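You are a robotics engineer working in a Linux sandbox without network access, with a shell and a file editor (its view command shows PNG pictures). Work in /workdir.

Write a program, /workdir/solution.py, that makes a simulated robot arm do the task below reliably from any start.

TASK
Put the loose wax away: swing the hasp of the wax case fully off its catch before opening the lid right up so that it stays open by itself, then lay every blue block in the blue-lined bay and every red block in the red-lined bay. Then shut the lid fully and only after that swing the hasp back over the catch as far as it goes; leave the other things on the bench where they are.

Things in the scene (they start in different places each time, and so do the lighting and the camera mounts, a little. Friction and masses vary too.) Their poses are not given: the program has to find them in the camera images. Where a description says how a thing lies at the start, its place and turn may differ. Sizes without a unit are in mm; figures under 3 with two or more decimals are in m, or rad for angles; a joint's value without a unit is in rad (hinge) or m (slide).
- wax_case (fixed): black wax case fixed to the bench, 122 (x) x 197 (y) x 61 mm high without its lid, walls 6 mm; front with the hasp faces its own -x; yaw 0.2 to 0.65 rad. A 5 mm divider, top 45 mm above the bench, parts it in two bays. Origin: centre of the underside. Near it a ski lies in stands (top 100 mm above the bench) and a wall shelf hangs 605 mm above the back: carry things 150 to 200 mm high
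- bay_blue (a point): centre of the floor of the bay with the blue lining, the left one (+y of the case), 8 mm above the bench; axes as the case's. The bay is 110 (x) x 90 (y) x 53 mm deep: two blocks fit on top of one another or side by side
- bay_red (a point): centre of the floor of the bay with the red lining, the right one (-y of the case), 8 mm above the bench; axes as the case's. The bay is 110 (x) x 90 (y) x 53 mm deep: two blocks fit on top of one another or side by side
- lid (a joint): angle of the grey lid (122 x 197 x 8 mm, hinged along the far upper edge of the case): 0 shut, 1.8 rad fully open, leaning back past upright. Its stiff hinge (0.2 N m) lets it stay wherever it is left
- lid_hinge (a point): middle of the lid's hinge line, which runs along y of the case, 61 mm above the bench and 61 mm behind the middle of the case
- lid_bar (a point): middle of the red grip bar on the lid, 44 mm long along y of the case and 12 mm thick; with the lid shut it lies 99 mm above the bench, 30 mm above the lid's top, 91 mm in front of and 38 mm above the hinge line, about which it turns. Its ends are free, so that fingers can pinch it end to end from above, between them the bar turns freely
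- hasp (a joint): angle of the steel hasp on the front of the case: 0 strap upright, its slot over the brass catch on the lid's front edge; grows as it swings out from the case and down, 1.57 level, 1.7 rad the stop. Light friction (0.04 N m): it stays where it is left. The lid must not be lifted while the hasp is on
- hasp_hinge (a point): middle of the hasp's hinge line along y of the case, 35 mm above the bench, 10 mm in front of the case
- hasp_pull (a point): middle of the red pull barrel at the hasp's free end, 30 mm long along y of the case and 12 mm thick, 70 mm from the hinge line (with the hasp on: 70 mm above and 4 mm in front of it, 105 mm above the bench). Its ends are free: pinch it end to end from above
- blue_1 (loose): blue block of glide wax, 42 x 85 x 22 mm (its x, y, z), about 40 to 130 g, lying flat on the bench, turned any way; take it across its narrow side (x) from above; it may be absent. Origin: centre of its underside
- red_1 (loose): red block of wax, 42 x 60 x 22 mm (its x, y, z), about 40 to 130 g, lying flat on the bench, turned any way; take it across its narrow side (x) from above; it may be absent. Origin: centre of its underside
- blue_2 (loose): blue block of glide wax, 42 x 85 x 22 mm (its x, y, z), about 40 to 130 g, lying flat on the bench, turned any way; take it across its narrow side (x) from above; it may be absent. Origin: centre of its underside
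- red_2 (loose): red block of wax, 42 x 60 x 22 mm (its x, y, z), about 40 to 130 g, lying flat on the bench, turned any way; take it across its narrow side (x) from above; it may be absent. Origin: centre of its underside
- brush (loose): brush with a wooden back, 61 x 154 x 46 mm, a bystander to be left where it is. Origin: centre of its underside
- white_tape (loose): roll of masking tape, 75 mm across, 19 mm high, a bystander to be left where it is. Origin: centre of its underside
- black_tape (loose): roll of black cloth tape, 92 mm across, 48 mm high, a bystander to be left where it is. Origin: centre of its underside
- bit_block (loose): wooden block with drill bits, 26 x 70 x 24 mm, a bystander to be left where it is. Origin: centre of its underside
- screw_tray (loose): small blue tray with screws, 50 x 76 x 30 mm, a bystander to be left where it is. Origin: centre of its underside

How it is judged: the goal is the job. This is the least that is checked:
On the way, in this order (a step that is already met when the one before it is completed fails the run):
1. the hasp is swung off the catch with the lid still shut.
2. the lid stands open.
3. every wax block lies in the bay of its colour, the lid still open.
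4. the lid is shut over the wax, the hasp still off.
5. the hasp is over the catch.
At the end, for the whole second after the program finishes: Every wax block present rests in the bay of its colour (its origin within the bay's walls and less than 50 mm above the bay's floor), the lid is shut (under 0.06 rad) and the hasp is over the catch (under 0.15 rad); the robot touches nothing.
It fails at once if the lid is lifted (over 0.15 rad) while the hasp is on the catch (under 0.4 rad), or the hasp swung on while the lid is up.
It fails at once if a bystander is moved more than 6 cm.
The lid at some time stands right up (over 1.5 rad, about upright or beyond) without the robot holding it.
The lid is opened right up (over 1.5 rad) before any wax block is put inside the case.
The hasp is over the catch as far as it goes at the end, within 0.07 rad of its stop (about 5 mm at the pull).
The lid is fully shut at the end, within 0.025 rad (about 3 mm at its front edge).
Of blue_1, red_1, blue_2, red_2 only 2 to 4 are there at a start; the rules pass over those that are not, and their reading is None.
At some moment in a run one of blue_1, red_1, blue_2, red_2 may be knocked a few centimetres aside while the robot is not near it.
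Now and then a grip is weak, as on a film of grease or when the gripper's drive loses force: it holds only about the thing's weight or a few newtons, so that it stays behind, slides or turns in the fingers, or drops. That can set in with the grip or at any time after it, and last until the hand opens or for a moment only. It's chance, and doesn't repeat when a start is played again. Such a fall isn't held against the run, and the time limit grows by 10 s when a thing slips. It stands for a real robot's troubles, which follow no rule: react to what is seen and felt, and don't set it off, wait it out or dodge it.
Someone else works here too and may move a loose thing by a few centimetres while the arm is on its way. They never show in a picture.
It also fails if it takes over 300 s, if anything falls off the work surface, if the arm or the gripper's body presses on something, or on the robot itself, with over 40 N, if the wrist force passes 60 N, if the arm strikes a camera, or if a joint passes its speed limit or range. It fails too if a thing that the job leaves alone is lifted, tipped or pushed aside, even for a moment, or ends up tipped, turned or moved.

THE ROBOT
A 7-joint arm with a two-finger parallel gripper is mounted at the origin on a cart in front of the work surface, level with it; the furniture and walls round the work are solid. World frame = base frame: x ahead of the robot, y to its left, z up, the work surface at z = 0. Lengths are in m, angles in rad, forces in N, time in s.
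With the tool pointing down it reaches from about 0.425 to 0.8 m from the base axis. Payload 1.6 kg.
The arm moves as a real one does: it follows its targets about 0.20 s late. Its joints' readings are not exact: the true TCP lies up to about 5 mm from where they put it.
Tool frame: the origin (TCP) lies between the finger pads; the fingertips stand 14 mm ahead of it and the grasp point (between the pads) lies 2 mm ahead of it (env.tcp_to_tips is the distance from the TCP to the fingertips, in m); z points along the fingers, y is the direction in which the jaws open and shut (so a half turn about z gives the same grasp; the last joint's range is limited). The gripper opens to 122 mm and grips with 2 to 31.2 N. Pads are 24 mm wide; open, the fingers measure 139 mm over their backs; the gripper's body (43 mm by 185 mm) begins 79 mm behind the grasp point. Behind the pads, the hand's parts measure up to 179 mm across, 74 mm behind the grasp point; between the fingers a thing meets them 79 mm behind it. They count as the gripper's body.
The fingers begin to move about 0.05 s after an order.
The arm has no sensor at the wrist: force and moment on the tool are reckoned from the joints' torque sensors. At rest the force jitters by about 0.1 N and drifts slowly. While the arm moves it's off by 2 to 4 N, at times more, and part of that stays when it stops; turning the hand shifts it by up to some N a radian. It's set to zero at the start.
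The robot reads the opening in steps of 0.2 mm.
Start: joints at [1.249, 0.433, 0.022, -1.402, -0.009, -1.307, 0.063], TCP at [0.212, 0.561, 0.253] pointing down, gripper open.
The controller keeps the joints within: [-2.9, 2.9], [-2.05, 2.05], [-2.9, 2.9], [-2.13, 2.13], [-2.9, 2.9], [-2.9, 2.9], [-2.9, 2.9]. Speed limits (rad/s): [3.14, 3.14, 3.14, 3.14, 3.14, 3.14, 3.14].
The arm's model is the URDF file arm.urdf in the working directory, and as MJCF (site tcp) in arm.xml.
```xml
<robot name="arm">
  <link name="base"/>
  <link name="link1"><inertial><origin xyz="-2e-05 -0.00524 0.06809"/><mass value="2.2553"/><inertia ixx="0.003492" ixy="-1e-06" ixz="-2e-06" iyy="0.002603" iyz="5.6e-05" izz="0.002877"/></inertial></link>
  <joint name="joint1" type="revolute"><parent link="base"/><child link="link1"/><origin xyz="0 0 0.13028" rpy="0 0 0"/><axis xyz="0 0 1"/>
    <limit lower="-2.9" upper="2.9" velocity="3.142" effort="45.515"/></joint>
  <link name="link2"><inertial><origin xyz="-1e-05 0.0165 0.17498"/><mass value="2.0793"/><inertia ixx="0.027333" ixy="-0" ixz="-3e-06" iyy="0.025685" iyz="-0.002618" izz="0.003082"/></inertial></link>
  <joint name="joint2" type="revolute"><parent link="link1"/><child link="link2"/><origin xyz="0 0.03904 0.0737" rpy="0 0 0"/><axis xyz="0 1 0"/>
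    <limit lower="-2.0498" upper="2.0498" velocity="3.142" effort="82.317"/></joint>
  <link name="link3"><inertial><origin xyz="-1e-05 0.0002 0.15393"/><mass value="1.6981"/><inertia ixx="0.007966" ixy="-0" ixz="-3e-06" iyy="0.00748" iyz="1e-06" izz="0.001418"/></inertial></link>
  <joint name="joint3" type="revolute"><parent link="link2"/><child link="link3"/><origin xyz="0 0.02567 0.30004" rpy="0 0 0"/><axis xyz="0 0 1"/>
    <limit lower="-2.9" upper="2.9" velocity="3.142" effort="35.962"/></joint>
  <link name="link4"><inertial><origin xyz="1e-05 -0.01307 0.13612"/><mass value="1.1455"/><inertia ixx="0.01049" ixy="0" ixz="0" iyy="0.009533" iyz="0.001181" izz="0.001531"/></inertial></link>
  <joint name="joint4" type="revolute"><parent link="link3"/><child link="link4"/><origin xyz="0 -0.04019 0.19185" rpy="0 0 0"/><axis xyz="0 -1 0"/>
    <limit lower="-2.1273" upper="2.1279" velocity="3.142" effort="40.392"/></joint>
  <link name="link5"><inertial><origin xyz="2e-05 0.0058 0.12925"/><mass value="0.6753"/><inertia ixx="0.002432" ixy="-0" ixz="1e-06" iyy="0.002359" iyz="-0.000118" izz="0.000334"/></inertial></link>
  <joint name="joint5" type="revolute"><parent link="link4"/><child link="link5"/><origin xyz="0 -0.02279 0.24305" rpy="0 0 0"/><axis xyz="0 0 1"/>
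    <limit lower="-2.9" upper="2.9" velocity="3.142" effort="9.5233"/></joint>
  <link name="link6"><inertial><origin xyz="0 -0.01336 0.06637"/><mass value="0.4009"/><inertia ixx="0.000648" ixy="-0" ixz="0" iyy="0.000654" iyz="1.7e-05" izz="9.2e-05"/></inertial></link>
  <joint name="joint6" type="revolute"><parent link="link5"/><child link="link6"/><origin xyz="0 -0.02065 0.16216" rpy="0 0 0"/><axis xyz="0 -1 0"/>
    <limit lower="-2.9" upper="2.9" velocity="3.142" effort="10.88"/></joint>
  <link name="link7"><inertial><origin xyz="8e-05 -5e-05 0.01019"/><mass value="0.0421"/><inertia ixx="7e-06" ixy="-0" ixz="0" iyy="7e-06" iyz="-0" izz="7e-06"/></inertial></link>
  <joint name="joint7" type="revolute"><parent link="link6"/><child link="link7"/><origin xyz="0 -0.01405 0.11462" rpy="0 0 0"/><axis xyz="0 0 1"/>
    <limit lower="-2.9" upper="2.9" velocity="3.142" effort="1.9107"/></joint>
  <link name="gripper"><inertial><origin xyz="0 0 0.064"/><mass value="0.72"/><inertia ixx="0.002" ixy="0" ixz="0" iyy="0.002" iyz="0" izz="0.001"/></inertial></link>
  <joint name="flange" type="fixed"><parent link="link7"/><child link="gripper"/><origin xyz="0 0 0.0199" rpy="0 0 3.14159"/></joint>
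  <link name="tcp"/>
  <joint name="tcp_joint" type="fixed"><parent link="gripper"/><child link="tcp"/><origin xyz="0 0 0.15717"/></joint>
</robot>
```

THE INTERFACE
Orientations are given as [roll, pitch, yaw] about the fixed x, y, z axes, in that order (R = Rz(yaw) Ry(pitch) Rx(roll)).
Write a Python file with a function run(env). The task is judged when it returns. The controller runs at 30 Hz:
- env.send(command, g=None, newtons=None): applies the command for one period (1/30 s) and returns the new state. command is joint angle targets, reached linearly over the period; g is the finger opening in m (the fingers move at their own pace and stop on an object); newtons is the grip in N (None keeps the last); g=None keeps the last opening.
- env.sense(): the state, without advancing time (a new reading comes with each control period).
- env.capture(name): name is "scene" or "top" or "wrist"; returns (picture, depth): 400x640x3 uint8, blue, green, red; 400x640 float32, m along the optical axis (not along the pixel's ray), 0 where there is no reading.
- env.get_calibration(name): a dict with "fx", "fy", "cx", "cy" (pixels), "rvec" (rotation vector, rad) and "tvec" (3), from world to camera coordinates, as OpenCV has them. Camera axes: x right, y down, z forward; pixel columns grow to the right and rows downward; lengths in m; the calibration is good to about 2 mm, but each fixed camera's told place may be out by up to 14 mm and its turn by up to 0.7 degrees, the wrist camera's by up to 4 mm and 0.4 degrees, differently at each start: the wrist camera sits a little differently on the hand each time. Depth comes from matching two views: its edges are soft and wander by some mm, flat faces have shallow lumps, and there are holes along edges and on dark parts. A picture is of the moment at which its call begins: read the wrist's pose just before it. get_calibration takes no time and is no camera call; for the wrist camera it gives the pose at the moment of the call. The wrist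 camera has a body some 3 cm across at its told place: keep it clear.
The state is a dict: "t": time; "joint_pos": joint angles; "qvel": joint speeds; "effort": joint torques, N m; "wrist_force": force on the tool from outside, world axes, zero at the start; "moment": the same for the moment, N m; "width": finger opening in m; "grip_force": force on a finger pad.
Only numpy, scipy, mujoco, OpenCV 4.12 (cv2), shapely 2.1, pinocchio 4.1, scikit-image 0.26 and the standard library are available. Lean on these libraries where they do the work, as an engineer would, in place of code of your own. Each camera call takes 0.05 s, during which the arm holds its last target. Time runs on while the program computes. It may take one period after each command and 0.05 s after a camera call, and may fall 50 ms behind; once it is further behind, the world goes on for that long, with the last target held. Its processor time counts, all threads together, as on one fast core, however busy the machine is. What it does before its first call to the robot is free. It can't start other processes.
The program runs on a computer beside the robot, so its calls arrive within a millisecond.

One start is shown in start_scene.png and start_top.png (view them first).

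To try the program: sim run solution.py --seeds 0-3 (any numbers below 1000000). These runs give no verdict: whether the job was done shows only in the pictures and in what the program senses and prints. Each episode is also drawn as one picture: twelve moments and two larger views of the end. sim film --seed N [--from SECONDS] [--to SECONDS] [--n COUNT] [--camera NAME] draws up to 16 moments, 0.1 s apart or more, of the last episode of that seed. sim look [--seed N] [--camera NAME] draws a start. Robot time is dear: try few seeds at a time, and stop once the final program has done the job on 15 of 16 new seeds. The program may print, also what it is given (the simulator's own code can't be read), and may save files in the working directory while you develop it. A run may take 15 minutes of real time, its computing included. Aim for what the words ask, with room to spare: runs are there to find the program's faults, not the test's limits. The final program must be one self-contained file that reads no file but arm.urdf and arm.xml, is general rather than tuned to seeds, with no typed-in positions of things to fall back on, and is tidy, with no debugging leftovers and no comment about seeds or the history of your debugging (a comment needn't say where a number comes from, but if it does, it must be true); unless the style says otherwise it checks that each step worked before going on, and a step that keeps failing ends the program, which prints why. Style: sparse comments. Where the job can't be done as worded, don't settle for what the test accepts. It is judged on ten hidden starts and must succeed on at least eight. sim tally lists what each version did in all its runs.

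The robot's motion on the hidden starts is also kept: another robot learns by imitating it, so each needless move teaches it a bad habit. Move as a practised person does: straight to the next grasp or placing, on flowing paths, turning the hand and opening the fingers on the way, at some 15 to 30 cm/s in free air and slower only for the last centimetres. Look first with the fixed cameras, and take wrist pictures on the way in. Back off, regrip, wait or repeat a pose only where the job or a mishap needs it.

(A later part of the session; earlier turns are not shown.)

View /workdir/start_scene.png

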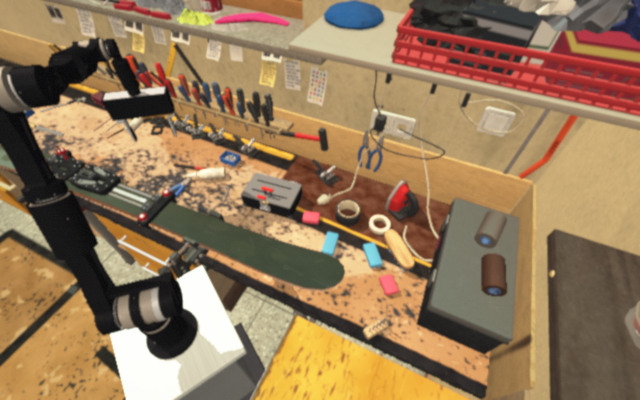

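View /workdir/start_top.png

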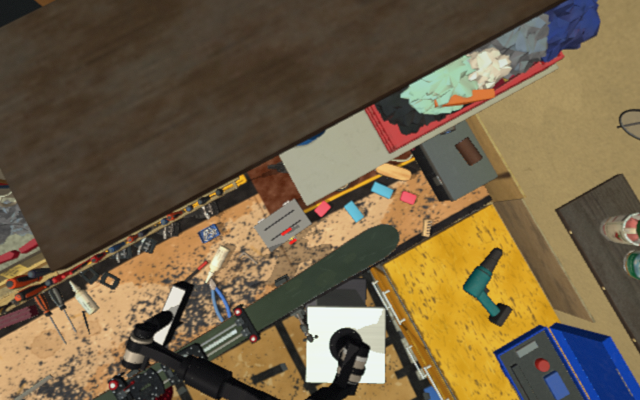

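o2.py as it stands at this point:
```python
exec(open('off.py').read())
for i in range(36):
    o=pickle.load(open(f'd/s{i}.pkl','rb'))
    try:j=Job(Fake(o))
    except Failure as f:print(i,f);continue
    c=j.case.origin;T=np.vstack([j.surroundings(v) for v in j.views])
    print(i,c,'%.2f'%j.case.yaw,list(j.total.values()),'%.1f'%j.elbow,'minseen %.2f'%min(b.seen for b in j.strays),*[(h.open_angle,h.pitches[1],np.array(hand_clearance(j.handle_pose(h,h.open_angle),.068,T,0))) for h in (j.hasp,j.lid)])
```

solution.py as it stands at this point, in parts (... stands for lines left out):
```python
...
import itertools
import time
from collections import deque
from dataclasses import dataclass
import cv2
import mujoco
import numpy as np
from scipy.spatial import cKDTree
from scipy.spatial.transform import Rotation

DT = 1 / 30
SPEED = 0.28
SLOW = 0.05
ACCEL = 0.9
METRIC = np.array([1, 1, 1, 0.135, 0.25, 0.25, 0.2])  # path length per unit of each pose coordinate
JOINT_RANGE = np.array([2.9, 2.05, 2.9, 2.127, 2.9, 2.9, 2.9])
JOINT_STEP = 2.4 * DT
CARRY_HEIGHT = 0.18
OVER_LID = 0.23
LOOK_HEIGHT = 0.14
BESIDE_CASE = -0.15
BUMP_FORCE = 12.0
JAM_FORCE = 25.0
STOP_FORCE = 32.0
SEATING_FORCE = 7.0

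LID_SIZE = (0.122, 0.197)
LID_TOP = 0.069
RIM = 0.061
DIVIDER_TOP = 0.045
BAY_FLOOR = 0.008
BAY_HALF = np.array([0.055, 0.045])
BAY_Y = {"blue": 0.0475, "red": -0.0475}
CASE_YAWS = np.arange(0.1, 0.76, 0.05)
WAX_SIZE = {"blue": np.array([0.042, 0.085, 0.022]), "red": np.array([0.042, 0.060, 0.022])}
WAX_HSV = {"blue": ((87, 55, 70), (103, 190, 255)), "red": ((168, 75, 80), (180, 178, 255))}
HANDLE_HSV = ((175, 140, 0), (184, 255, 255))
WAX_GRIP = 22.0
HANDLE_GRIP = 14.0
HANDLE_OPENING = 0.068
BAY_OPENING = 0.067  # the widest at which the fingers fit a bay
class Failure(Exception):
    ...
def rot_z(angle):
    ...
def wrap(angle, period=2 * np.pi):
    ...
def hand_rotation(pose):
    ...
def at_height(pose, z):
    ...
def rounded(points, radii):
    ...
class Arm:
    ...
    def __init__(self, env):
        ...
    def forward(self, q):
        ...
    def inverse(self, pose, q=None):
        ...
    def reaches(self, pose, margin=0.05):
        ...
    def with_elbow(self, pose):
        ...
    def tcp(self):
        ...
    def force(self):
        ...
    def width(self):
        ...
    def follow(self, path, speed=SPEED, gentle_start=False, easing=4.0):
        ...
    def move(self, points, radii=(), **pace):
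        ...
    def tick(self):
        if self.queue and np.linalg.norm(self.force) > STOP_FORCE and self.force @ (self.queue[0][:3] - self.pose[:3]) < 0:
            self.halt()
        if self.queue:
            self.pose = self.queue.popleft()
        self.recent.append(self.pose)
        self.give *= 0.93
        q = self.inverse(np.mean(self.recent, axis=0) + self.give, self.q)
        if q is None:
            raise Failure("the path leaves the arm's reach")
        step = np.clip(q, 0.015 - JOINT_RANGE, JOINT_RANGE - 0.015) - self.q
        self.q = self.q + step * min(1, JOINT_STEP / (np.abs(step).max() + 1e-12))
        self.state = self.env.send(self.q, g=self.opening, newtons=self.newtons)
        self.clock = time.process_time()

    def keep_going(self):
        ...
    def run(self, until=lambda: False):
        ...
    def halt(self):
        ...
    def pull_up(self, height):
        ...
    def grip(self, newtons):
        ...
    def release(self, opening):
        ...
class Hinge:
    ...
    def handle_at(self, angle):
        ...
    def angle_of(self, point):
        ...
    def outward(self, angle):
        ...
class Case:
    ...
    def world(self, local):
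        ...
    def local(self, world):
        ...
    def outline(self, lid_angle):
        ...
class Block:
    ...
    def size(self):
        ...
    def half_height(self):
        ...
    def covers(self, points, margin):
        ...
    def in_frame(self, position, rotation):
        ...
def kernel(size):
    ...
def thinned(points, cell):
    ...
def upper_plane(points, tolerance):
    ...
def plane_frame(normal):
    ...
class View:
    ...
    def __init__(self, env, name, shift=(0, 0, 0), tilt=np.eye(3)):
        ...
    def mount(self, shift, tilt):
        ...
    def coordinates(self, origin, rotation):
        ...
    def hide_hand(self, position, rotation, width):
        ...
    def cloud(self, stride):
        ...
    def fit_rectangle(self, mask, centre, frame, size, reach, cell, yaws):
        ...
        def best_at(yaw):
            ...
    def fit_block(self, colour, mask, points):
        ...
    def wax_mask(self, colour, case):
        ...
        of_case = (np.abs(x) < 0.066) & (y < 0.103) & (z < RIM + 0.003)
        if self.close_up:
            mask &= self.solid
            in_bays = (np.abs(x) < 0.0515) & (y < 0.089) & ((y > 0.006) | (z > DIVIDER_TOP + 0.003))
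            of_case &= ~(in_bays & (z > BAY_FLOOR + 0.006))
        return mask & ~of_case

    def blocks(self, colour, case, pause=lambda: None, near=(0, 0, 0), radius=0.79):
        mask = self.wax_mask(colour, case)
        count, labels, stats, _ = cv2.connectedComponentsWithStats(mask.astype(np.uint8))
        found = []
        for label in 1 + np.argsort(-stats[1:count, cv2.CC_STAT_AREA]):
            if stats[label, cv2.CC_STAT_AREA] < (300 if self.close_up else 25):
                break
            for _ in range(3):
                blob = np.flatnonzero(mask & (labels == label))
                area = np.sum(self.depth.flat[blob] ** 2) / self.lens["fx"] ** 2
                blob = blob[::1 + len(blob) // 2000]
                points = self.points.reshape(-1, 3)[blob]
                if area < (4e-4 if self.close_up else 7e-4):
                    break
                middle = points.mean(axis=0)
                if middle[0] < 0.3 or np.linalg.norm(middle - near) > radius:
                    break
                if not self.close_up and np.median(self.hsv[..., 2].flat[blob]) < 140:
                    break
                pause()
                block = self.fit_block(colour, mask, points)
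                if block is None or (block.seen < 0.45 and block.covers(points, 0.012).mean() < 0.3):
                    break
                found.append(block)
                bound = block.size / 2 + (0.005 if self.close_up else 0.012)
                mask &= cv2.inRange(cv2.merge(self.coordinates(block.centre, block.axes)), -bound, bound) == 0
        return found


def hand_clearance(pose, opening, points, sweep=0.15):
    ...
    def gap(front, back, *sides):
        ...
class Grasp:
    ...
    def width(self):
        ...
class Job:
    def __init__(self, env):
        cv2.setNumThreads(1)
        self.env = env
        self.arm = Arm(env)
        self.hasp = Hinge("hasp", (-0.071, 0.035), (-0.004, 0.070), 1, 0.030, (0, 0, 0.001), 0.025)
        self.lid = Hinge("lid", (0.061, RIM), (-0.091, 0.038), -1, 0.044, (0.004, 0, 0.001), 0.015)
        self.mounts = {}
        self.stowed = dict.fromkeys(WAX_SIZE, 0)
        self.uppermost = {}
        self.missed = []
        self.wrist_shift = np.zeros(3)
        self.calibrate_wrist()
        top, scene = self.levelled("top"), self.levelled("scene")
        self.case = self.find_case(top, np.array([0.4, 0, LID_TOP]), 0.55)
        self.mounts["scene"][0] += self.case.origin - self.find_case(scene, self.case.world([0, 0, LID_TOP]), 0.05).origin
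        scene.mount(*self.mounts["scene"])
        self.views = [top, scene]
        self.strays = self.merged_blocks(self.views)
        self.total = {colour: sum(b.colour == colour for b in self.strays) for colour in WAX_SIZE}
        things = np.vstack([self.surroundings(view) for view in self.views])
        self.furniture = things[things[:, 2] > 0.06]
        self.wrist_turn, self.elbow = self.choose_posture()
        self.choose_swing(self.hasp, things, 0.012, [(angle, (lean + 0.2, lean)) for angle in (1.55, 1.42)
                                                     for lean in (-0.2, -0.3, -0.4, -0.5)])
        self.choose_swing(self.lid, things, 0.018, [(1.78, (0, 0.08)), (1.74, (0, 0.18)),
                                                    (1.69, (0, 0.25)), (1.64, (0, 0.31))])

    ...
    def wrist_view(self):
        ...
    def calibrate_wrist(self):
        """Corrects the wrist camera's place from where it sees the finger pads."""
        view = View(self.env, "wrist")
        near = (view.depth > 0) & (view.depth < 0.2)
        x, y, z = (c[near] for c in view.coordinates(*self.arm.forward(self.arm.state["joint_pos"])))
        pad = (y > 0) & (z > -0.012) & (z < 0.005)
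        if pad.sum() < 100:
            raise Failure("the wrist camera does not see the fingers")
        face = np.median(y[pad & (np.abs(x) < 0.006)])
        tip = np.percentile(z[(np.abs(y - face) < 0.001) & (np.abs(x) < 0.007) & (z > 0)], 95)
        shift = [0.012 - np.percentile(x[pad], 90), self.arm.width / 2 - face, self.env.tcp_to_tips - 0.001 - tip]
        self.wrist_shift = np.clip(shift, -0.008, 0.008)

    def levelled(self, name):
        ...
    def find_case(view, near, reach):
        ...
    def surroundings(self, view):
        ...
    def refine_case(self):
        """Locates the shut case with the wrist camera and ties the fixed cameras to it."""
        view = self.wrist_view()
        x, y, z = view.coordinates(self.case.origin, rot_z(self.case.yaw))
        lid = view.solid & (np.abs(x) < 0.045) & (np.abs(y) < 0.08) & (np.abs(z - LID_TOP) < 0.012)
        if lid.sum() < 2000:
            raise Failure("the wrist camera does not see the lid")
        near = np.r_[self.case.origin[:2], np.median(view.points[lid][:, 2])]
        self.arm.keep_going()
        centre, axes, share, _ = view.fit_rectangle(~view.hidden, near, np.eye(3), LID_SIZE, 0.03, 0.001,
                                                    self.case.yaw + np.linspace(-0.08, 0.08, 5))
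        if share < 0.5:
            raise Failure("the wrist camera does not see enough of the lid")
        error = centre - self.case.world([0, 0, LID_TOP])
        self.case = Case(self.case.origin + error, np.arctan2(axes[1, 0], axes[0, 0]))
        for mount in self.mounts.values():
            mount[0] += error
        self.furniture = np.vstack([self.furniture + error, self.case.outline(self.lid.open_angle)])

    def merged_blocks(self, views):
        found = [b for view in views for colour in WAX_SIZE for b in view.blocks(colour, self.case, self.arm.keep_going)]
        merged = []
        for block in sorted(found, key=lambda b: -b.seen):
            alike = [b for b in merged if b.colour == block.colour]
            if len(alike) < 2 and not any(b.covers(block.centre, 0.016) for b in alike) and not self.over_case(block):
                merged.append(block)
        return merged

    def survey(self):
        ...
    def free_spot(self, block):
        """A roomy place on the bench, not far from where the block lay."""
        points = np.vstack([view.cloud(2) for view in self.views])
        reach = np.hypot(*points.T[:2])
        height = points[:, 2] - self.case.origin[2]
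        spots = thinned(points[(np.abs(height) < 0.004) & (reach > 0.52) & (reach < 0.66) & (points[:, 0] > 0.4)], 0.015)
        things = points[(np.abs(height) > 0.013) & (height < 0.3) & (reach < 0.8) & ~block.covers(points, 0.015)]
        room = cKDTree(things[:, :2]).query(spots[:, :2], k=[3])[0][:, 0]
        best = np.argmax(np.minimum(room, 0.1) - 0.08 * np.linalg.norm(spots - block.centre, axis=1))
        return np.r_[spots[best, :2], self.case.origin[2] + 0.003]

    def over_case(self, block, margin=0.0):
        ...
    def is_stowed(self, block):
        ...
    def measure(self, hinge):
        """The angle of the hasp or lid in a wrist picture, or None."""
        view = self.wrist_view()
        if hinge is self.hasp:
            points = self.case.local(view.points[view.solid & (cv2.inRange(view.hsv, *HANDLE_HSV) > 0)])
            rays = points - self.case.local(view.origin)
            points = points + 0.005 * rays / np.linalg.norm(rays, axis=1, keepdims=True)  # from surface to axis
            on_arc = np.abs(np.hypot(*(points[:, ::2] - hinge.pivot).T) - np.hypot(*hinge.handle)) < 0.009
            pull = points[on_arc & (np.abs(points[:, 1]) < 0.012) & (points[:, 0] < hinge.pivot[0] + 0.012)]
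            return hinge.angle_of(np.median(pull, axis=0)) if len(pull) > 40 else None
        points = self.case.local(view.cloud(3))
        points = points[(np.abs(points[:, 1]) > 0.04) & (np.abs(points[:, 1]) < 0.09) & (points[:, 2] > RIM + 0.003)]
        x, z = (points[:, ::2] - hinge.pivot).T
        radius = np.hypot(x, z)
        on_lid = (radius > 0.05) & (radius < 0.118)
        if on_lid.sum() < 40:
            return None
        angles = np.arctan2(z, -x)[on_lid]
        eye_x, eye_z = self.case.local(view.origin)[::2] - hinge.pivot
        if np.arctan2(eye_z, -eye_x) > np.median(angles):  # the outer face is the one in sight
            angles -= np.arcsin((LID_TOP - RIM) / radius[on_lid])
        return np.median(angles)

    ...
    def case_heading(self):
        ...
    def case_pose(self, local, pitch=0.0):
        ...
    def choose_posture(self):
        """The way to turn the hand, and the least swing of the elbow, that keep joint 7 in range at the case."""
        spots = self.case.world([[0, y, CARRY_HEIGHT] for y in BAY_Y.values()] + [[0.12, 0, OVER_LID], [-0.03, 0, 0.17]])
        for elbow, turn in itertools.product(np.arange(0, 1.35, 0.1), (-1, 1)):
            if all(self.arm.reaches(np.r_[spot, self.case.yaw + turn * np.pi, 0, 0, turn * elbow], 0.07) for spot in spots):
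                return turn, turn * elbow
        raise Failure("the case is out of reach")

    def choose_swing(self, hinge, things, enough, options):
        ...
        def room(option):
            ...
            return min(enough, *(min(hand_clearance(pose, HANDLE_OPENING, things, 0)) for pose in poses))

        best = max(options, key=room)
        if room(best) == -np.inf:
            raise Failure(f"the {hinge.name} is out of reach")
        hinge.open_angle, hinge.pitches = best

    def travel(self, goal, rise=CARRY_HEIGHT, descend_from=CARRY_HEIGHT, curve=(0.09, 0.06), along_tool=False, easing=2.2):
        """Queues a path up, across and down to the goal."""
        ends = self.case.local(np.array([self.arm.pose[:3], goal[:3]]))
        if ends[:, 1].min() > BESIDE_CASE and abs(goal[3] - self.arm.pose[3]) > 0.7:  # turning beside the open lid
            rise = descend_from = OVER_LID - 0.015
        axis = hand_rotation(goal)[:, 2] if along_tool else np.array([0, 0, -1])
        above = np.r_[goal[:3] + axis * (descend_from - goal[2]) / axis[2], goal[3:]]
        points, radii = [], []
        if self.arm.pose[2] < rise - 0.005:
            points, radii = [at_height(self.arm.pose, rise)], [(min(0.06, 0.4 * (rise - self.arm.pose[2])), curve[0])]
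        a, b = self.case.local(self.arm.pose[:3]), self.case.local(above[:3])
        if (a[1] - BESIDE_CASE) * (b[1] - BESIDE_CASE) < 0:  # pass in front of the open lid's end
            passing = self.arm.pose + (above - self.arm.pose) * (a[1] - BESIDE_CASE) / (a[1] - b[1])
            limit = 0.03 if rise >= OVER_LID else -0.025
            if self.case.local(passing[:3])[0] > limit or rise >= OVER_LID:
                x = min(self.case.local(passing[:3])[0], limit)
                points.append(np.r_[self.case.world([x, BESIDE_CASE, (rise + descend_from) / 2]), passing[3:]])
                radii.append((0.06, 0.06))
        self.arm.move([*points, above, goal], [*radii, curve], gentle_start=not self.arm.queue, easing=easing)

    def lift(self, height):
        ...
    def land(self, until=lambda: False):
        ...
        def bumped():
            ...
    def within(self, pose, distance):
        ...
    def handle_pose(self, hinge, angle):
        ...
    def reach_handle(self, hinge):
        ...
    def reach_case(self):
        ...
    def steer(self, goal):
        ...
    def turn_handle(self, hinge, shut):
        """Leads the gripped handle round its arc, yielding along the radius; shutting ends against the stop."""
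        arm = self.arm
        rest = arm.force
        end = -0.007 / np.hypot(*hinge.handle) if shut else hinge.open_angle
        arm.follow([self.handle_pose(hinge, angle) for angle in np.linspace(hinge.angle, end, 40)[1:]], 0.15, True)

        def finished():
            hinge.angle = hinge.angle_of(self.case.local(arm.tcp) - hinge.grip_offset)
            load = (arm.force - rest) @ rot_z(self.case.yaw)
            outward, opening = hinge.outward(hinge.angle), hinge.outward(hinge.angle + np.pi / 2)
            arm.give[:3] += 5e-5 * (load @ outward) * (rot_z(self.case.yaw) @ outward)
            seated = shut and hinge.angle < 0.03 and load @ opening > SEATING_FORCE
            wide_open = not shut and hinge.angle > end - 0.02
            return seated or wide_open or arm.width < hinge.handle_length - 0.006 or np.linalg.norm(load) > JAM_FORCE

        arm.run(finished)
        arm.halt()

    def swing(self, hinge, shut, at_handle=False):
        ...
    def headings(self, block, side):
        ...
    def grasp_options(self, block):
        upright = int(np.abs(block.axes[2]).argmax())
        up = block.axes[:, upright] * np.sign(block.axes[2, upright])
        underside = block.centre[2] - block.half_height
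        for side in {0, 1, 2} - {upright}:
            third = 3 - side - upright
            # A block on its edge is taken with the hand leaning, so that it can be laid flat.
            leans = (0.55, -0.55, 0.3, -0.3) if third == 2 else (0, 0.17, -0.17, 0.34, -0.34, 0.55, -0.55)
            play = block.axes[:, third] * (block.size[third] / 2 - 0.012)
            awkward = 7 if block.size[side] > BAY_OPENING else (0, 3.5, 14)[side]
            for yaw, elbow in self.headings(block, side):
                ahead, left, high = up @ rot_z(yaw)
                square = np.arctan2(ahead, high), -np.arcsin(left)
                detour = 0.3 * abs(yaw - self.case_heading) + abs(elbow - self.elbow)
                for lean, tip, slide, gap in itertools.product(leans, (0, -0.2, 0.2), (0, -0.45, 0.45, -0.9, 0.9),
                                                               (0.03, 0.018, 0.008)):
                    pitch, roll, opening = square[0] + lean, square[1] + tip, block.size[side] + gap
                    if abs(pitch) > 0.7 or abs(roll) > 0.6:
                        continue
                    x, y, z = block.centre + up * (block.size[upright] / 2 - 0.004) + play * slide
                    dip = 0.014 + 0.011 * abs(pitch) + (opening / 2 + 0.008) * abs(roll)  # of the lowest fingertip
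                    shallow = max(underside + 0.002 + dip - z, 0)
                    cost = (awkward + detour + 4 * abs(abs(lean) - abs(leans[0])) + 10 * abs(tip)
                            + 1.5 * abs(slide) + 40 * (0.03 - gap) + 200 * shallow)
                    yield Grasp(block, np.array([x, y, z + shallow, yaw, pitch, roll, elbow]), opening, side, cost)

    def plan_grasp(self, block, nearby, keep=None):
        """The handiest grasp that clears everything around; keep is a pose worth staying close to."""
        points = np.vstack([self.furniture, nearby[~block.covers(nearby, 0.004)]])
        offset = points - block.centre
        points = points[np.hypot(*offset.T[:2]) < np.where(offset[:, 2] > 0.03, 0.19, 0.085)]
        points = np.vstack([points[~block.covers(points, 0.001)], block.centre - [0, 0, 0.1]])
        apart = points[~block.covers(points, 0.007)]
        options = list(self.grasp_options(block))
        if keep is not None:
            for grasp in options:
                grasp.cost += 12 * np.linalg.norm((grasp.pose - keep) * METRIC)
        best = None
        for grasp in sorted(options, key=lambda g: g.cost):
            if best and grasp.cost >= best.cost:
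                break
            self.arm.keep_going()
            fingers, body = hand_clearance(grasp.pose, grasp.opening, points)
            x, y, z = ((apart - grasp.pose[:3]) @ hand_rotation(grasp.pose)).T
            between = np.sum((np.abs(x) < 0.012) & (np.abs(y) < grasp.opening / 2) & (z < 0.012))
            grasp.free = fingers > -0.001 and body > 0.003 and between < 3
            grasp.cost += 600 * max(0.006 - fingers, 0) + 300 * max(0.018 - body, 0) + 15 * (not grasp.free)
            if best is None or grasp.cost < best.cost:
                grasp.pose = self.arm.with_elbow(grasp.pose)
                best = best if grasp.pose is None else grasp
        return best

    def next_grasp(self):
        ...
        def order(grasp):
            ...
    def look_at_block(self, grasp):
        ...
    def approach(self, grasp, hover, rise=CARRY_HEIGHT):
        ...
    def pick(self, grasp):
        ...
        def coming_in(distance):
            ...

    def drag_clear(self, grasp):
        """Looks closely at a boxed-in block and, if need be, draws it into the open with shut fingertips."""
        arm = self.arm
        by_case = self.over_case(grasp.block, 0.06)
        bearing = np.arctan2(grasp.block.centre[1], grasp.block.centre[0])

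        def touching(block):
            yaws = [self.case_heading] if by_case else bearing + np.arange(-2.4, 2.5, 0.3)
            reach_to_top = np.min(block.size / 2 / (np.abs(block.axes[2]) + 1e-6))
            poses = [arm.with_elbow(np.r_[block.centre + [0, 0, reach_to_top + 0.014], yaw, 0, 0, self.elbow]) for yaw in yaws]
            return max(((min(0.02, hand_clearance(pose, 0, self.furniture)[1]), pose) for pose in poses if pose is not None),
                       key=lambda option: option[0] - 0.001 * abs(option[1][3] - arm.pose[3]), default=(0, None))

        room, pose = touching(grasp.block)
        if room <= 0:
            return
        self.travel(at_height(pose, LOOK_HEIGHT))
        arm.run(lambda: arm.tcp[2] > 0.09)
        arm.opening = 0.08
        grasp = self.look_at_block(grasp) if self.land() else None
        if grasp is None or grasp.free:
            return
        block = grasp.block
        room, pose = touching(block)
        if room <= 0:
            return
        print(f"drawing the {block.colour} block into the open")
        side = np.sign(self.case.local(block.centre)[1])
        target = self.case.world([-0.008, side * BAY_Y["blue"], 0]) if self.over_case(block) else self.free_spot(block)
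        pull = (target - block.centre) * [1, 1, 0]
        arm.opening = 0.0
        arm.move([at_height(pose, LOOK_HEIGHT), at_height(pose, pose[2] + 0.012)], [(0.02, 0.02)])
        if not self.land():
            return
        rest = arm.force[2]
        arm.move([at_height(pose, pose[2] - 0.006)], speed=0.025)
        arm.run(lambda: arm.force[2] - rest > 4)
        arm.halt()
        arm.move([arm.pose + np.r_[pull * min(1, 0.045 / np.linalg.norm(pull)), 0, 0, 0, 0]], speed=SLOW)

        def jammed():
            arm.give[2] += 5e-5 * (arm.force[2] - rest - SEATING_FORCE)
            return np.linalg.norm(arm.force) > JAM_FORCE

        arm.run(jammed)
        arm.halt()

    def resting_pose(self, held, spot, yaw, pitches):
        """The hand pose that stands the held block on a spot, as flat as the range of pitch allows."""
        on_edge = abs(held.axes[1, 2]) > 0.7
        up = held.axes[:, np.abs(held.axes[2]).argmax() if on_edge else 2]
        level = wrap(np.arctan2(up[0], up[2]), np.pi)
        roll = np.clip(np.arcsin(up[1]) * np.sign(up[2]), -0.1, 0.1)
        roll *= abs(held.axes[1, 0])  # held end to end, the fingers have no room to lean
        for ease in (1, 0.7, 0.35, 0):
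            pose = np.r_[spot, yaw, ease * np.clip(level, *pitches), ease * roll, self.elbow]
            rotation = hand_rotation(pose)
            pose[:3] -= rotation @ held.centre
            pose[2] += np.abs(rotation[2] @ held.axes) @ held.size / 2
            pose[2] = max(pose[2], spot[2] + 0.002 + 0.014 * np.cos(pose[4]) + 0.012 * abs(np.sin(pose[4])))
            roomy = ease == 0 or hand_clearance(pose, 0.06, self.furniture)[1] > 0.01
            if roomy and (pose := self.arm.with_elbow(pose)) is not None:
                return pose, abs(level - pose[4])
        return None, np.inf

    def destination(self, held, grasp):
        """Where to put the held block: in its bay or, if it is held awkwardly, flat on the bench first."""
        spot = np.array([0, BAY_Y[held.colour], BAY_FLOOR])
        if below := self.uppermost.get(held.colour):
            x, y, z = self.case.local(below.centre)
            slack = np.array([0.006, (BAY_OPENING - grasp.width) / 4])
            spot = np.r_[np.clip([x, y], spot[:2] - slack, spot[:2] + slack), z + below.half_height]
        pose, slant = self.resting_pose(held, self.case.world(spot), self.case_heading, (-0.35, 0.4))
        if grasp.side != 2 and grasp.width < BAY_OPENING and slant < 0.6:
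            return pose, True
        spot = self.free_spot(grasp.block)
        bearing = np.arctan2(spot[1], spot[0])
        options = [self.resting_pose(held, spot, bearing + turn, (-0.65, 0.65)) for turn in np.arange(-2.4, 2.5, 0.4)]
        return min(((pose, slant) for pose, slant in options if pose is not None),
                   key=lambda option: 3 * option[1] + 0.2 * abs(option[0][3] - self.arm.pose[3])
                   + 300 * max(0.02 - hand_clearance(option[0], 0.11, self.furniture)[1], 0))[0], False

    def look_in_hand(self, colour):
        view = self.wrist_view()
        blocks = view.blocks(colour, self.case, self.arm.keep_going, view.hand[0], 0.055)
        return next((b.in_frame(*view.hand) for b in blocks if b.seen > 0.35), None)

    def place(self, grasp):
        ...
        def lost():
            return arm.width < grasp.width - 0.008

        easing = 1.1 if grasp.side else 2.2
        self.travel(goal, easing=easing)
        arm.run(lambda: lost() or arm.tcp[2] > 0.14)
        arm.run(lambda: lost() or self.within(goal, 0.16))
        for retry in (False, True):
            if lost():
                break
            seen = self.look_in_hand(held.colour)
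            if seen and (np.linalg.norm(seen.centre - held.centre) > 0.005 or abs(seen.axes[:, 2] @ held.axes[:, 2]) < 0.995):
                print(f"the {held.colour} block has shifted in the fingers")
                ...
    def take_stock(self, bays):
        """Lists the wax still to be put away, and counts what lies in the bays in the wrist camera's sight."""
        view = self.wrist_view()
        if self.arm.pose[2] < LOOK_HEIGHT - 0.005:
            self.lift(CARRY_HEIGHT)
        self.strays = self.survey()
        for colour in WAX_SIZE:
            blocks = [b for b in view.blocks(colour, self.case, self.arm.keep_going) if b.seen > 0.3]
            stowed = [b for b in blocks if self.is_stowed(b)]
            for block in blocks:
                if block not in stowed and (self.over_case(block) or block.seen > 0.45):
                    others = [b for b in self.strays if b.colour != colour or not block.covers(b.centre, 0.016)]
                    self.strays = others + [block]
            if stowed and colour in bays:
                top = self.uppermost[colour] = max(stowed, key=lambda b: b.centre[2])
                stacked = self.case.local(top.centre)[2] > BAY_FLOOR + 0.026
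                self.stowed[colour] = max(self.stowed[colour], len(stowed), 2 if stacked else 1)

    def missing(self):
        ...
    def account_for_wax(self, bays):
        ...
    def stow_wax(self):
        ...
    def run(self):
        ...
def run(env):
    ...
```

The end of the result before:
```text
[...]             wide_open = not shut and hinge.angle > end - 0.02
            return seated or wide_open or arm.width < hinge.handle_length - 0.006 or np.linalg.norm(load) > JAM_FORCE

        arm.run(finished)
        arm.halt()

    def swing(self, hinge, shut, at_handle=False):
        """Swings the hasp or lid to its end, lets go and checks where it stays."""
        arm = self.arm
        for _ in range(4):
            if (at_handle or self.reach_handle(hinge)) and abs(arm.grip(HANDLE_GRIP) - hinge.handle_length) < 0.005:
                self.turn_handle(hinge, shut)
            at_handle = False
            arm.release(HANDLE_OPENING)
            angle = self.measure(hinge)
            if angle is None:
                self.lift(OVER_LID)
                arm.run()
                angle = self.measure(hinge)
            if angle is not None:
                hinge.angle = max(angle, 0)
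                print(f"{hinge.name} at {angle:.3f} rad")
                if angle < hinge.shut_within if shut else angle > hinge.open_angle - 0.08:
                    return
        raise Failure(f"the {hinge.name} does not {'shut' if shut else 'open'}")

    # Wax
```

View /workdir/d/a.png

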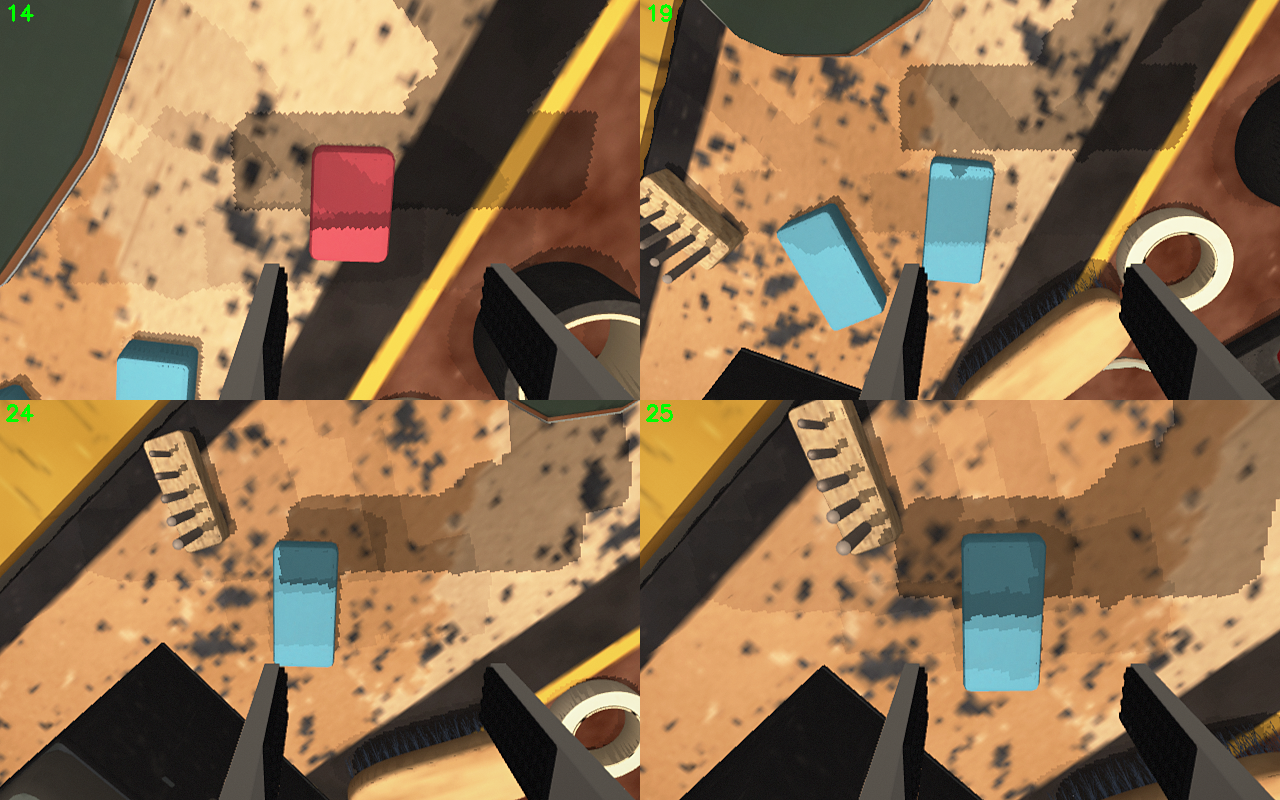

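```bash
cd /workdir; python - <<'E'
exec(open('ed.py').read())
R("underside + 0.002 + dip","underside + 0.0045 + dip");R("spot[2] + 0.002 + 0.014","spot[2] + 0.004 + 0.014")
R("600 * max(0.006 - fingers, 0) + 300 * max(0.018 - body, 0)","500 * max(0.008 - fingers, 0) + 300 * max(berth - body, 0)")
R("        best = None\n        for grasp in sorted","        berth = 0.02 if keep is None else 0.013  # the wrist camera is the more exact\n        best = None\n        for grasp in sorted")
R('''        end = -0.007 / np.hypot(*hinge.handle) if shut else hinge.open_angle
''','''        radius = np.hypot(*hinge.handle)
        end = -0.005 / radius if shut else hinge.open_angle
''')
R('''[1:]], 0.15, True)
''','''[1:]], 0.15, True)
        if shut:  # press on until the stop is felt
            arm.queue.extend(self.handle_pose(hinge, end - more / radius) for more in np.arange(0, 0.014, 0.001))
''')
R('''            blocks = [b for b in view.blocks(colour, self.case, self.arm.keep_going) if b.seen > 0.3]
''','''            blocks = [b for b in view.blocks(colour, self.case, self.arm.keep_going) if well_seen(b)]
''')
R('''        view = self.wrist_view()
        if self.arm.pose[2] < LOOK''','''        view = self.wrist_view()

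        def well_seen(block):
            _, aside, above = np.abs(self.case.local(view.origin) - self.case.local(block.centre))
            return block.seen > 0.3 and (aside < 0.65 * above or not self.over_case(block))

        if self.arm.pose[2] < LOOK''')
R("                if block not in stowed and (self.over_case(block) or block.seen > 0.45):","                sought = self.over_case(block) and self.stowed[colour] < self.total[colour]\n                if block not in stowed and (sought or block.seen > 0.45):")
R('''        self.mounts["scene"][0] += self.case.origin - self.find_case(scene, self.case.world([0, 0, LID_TOP]), 0.05).origin
''','''        second_sighting = self.find_case(scene, self.case.world([0, 0, LID_TOP]), 0.06)
        self.mounts["scene"][0] += self.case.origin - second_sighting.origin
''')
R("self.find_case(top, np.array([0.4, 0, LID_TOP]), 0.55)","self.find_case(top, np.array([0, 0, LID_TOP]), REACH)")
R("JOINT_STEP = 2.4 * DT\n","JOINT_STEP = 2.4 * DT\nREACH = 0.79\n");R("radius=0.79","radius=REACH")
R("LID_SIZE, 0.03, 0.001","LID_SIZE, 0.04, 0.001")
B("        self.hasp = Hinge","        self.mounts = {}",'''        self.hasp = Hinge("hasp", pivot=(-0.071, 0.035), handle=(-0.004, 0.070), turn=1, handle_length=0.030,
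                          grip_offset=(0, 0, 0.001), shut_within=0.025)
        self.lid = Hinge("lid", pivot=(0.061, RIM), handle=(-0.091, 0.038), turn=-1, handle_length=0.044,
                         grip_offset=(0.004, 0, 0.001), shut_within=0.015)
''')
R("        self.wrist_shift = np.zeros(3)\n        self.calibrate_wrist()","        self.wrist_shift = self.calibrate_wrist()")
R("        self.wrist_shift = np.clip(shift","        return np.clip(shift");R("Corrects the wrist camera's place from","The correction to the wrist camera's place, from")
R("BESIDE_CASE = -0.15","BESIDE_CASE = -0.15  # y, in the case's frame, from which on the hand is clear of the lid")
B("        def touching(block)","        room, pose = touching(grasp.block)",'''        def touching(block):
            top = block.centre + [0, 0, np.min(block.size / 2 / (np.abs(block.axes[2]) + 1e-6)) + 0.014]
            yaws = [self.case_heading] if by_case else bearing + np.arange(-2.4, 2.5, 0.3)
            poses = [arm.with_elbow(np.r_[top, yaw, 0, 0, self.elbow]) for yaw in yaws]
            options = [(min(0.02, hand_clearance(p, 0, self.furniture)[1]), p) for p in poses if p is not None]
            return max(options, key=lambda o: o[0] - 0.001 * abs(o[1][3] - arm.pose[3]), default=(0, None))

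''')
B("        return min(((pose, slant) for","    def look_in_hand",'''        costs = [(3 * slant + 0.2 * abs(pose[3] - self.arm.pose[3])
                  + 300 * max(0.02 - hand_clearance(pose, 0.11, self.furniture)[1], 0), pose)
                 for pose, slant in options if pose is not None]
        if not costs:
            raise Failure(f"there is nowhere to set the {held.colour} block down")
        return min(costs, key=lambda option: option[0])[1], False

''')
R("            if seen and (np.linalg.norm(seen.centre - held.centre) > 0.005 or abs","            if seen and (np.linalg.norm(seen.centre - held.centre) > 0.005\n                         or abs")
R("curve=(0.09, 0.06), along_tool","curve=(0.09, 0.06),\n               along_tool")
R('''        spots = self.case.world([[0, y, CARRY_HEIGHT] for y in BAY_Y.values()] + [[0.12, 0, OVER_LID], [-0.03, 0, 0.17]])
''','''        over_bays = [[0, y, CARRY_HEIGHT] for y in BAY_Y.values()]
        spots = self.case.world([*over_bays, [0.12, 0, OVER_LID], [-0.03, 0, 0.17]])
''')
R('''            if all(self.arm.reaches(np.r_[spot, self.case.yaw + turn * np.pi, 0, 0, turn * elbow], 0.07) for spot in spots):
''','''            yaw = self.case.yaw + turn * np.pi
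            if all(self.arm.reaches(np.r_[spot, yaw, 0, 0, turn * elbow], 0.07) for spot in spots):
''')
R("for colour in WAX_SIZE for b in view","for colour in WAX_SIZE\n                 for b in view")
R("        spots = thinned(points[(np.abs(height) < 0.004) & (reach > 0.52) & (reach < 0.66) & (points[:, 0] > 0.4)], 0.015)","        bench = (np.abs(height) < 0.004) & (reach > 0.52) & (reach < 0.66) & (points[:, 0] > 0.4)\n        spots = thinned(points[bench], 0.015)")
R('''        if self.queue and np.linalg.norm(self.force) > STOP_FORCE and self.force @ (self.queue[0][:3] - self.pose[:3]) < 0:
''','''        force = self.force
        if self.queue and np.linalg.norm(force) > STOP_FORCE and force @ (self.queue[0] - self.pose)[:3] < 0:
''')
W()
E
awk 'length>120{print FILENAME":"NR": "length}' solution.py; python o2.py | awk '{print $1,$2,$3,$7,$8}' | tr '\n' ';'; echo; time sim run solution.py --seeds 100-107
```

```text
0 [0.494 0.316 [1, 2];1 [0.448 0.316 [1, 1];2 [0.48 0.293 [2, 2];3 [0.451 0.251 [2, 0];4 [0.483 0.34 [0, 2];5 [0.532 0.311 [2, 0];6 [0.5 0.335 [2, 1];7 [0.482 0.303 [2, 0];8 [0.487 0.368 [2, 2];9 [0.545 0.343 [2, 2];10 [0.496 0.353 [1, 1];11 [0.51 0.314 [2, 2];12 [0.521 0.328 [2, 2];13 [0.487 0.333 [2, 1];14 [0.502 0.323 [2, 1];15 [0.502 0.345 [2, 2];16 [0.509 0.27 [2, 2];17 [0.447 0.276 [2, 1];18 [0.506 0.365 [1, 1];19 [0.502 0.366 [1, 1];20 [0.467 0.278 [2, 2];21 [0.489 0.378 [2, 2];22 [0.503 0.335 [2, 2];23 [0.476 0.304 [1, 1];24 [0.513 0.32 [2, 2];25 [0.474 0.268 [2, 2];26 [0.461 0.322 [2, 2];27 [0.491 0.262 [2, 1];28 [0.476 0.379 [0, 2];29 [0.445 0.307 [1, 2];30 [0.458 0.318 [2, 0];31 [0.555 0.318 [1, 1];32 [0.513 0.334 [1, 1];33 [0.451 0.279 [1, 1];34 [0.481 0.296 [2, 2];35 [0.513 0.318 [0, 2];
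seed 100: ran (37.6 s)
  peaks (forces smoothed over 0.04 s; joint_speed as a share of its limit): {'wrist_N': 12.51, 'joint_speed': 0.52}; upsets: ['blue_2 knocked at 8.7 s']
  printed:
    hasp at 1.534 rad
    lid at 1.789 rad
    the blue block has slipped out of the fingers
    in the case: 2 blue, 0 red
    lid at -0.002 rad
    hasp at -0.034 rad
    done: the wax is put away and the case is latched
seed 101: ran (34.6 s)
  peaks (forces smoothed over 0.04 s; joint_speed as a share of its limit): {'wrist_N': 11.76, 'joint_speed': 0.5}
  printed:
    hasp at 1.517 rad
    lid at 1.781 rad
    in the case: 0 blue, 2 red
    lid at -0.003 rad
    hasp at -0.020 rad
    done: the wax is put away and the case is latched
seed 102: ran (49.95 s, 0.05 s of it while the program computed)
  peaks (forces smoothed over 0.04 s; joint_speed as a share of its limit): {'wrist_N': 11.44, 'joint_speed': 0.55}; upsets: ['blue_2 knocked at 17.0 s', 'blue_1 was moved 26 mm at 18.1 s']
  printed:
    hasp at 1.510 rad
    lid at 1.653 rad
    the red block has shifted in the fingers
    in the case: 2 blue, 2 red
    lid at 0.002 rad
    hasp at -0.017 rad
    done: the wax is put away and the case is latched
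seed 103: ran (45.1 s, 0.05 s of it while the program computed)
  peaks (forces smoothed over 0.04 s; joint_speed as a share of its limit): {'wrist_N': 14.38, 'joint_speed': 0.53}; upsets: ['blue_1 was moved 18 mm at 18.8 s', 'blue_2 knocked at 25.0 s']
  printed:
    hasp at 1.509 rad
    lid at 1.657 rad
    in the case: 2 blue, 1 red
    lid at -0.002 rad
    hasp at -0.024 rad
    done: the wax is put away and the case is latched
seed 104: ran (31.33 s, 0.07 s of it while the program computed)
  peaks (forces smoothed over 0.04 s; joint_speed as a share of its limit): {'wrist_N': 30.56, 'joint_speed': 0.67}
  printed:
    hasp at 1.518 rad
    lid at 1.661 rad
    in the case: 1 blue, 1 red
    lid at 1.658 rad
    lid at 1.658 rad
    lid at 1.658 rad
    lid at 1.658 rad
    stopped: the lid does not shut
seed 105: ran (44.88 s)
  peaks (forces smoothed over 0.04 s; joint_speed as a share of its limit): {'wrist_N': 12.28, 'joint_speed': 0.53}; upsets: ['blue_1 was moved 29 mm at 5.2 s', 'red_1 knocked at 35.7 s']
  printed:
    hasp at 1.526 rad
    lid at 1.650 rad
    in the case: 2 blue, 1 red
    lid at -0.001 rad
    hasp at -0.011 rad
    done: the wax is put away and the case is latched
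seed 106: ran (36.38 s, 0.07 s of it while the program computed)
  peaks (forces smoothed over 0.04 s; joint_speed as a share of its limit): {'wrist_N': 13.22, 'joint_speed': 0.63}
  printed:
    hasp at 1.525 rad
    lid at 1.653 rad
    in the case: 1 blue, 1 red
    lid at 0.005 rad
    hasp at -0.026 rad
    done: the wax is put away and the case is latched
seed 107: ran (35.58 s, 0.05 s of it while the program computed)
  peaks (forces smoothed over 0.04 s; joint_speed as a share of its limit): {'wrist_N': 10.71, 'joint_speed': 0.61}
  printed:
    hasp at 1.532 rad
    lid at 1.760 rad
    in the case: 1 blue, 1 red
    lid at 0.005 rad
    hasp at -0.039 rad
    done: the wax is put away and the case is latched
seed 100 drawn, picture: /workdir/pics/film_84_100.png
seed 101 drawn, picture: /workdir/pics/film_84_101.png
seed 102 drawn, picture: /workdir/pics/film_84_102.png
seed 103 drawn, picture: /workdir/pics/film_84_103.png
seed 104 drawn, picture: /workdir/pics/film_84_104.png
seed 105 drawn, picture: /workdir/pics/film_84_105.png
seed 106 drawn, picture: /workdir/pics/film_84_106.png
seed 107 drawn, picture: /workdir/pics/film_84_107.png
8 run

real	1m43.054s
user	0m0.019s
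sys	0m0.009s
```

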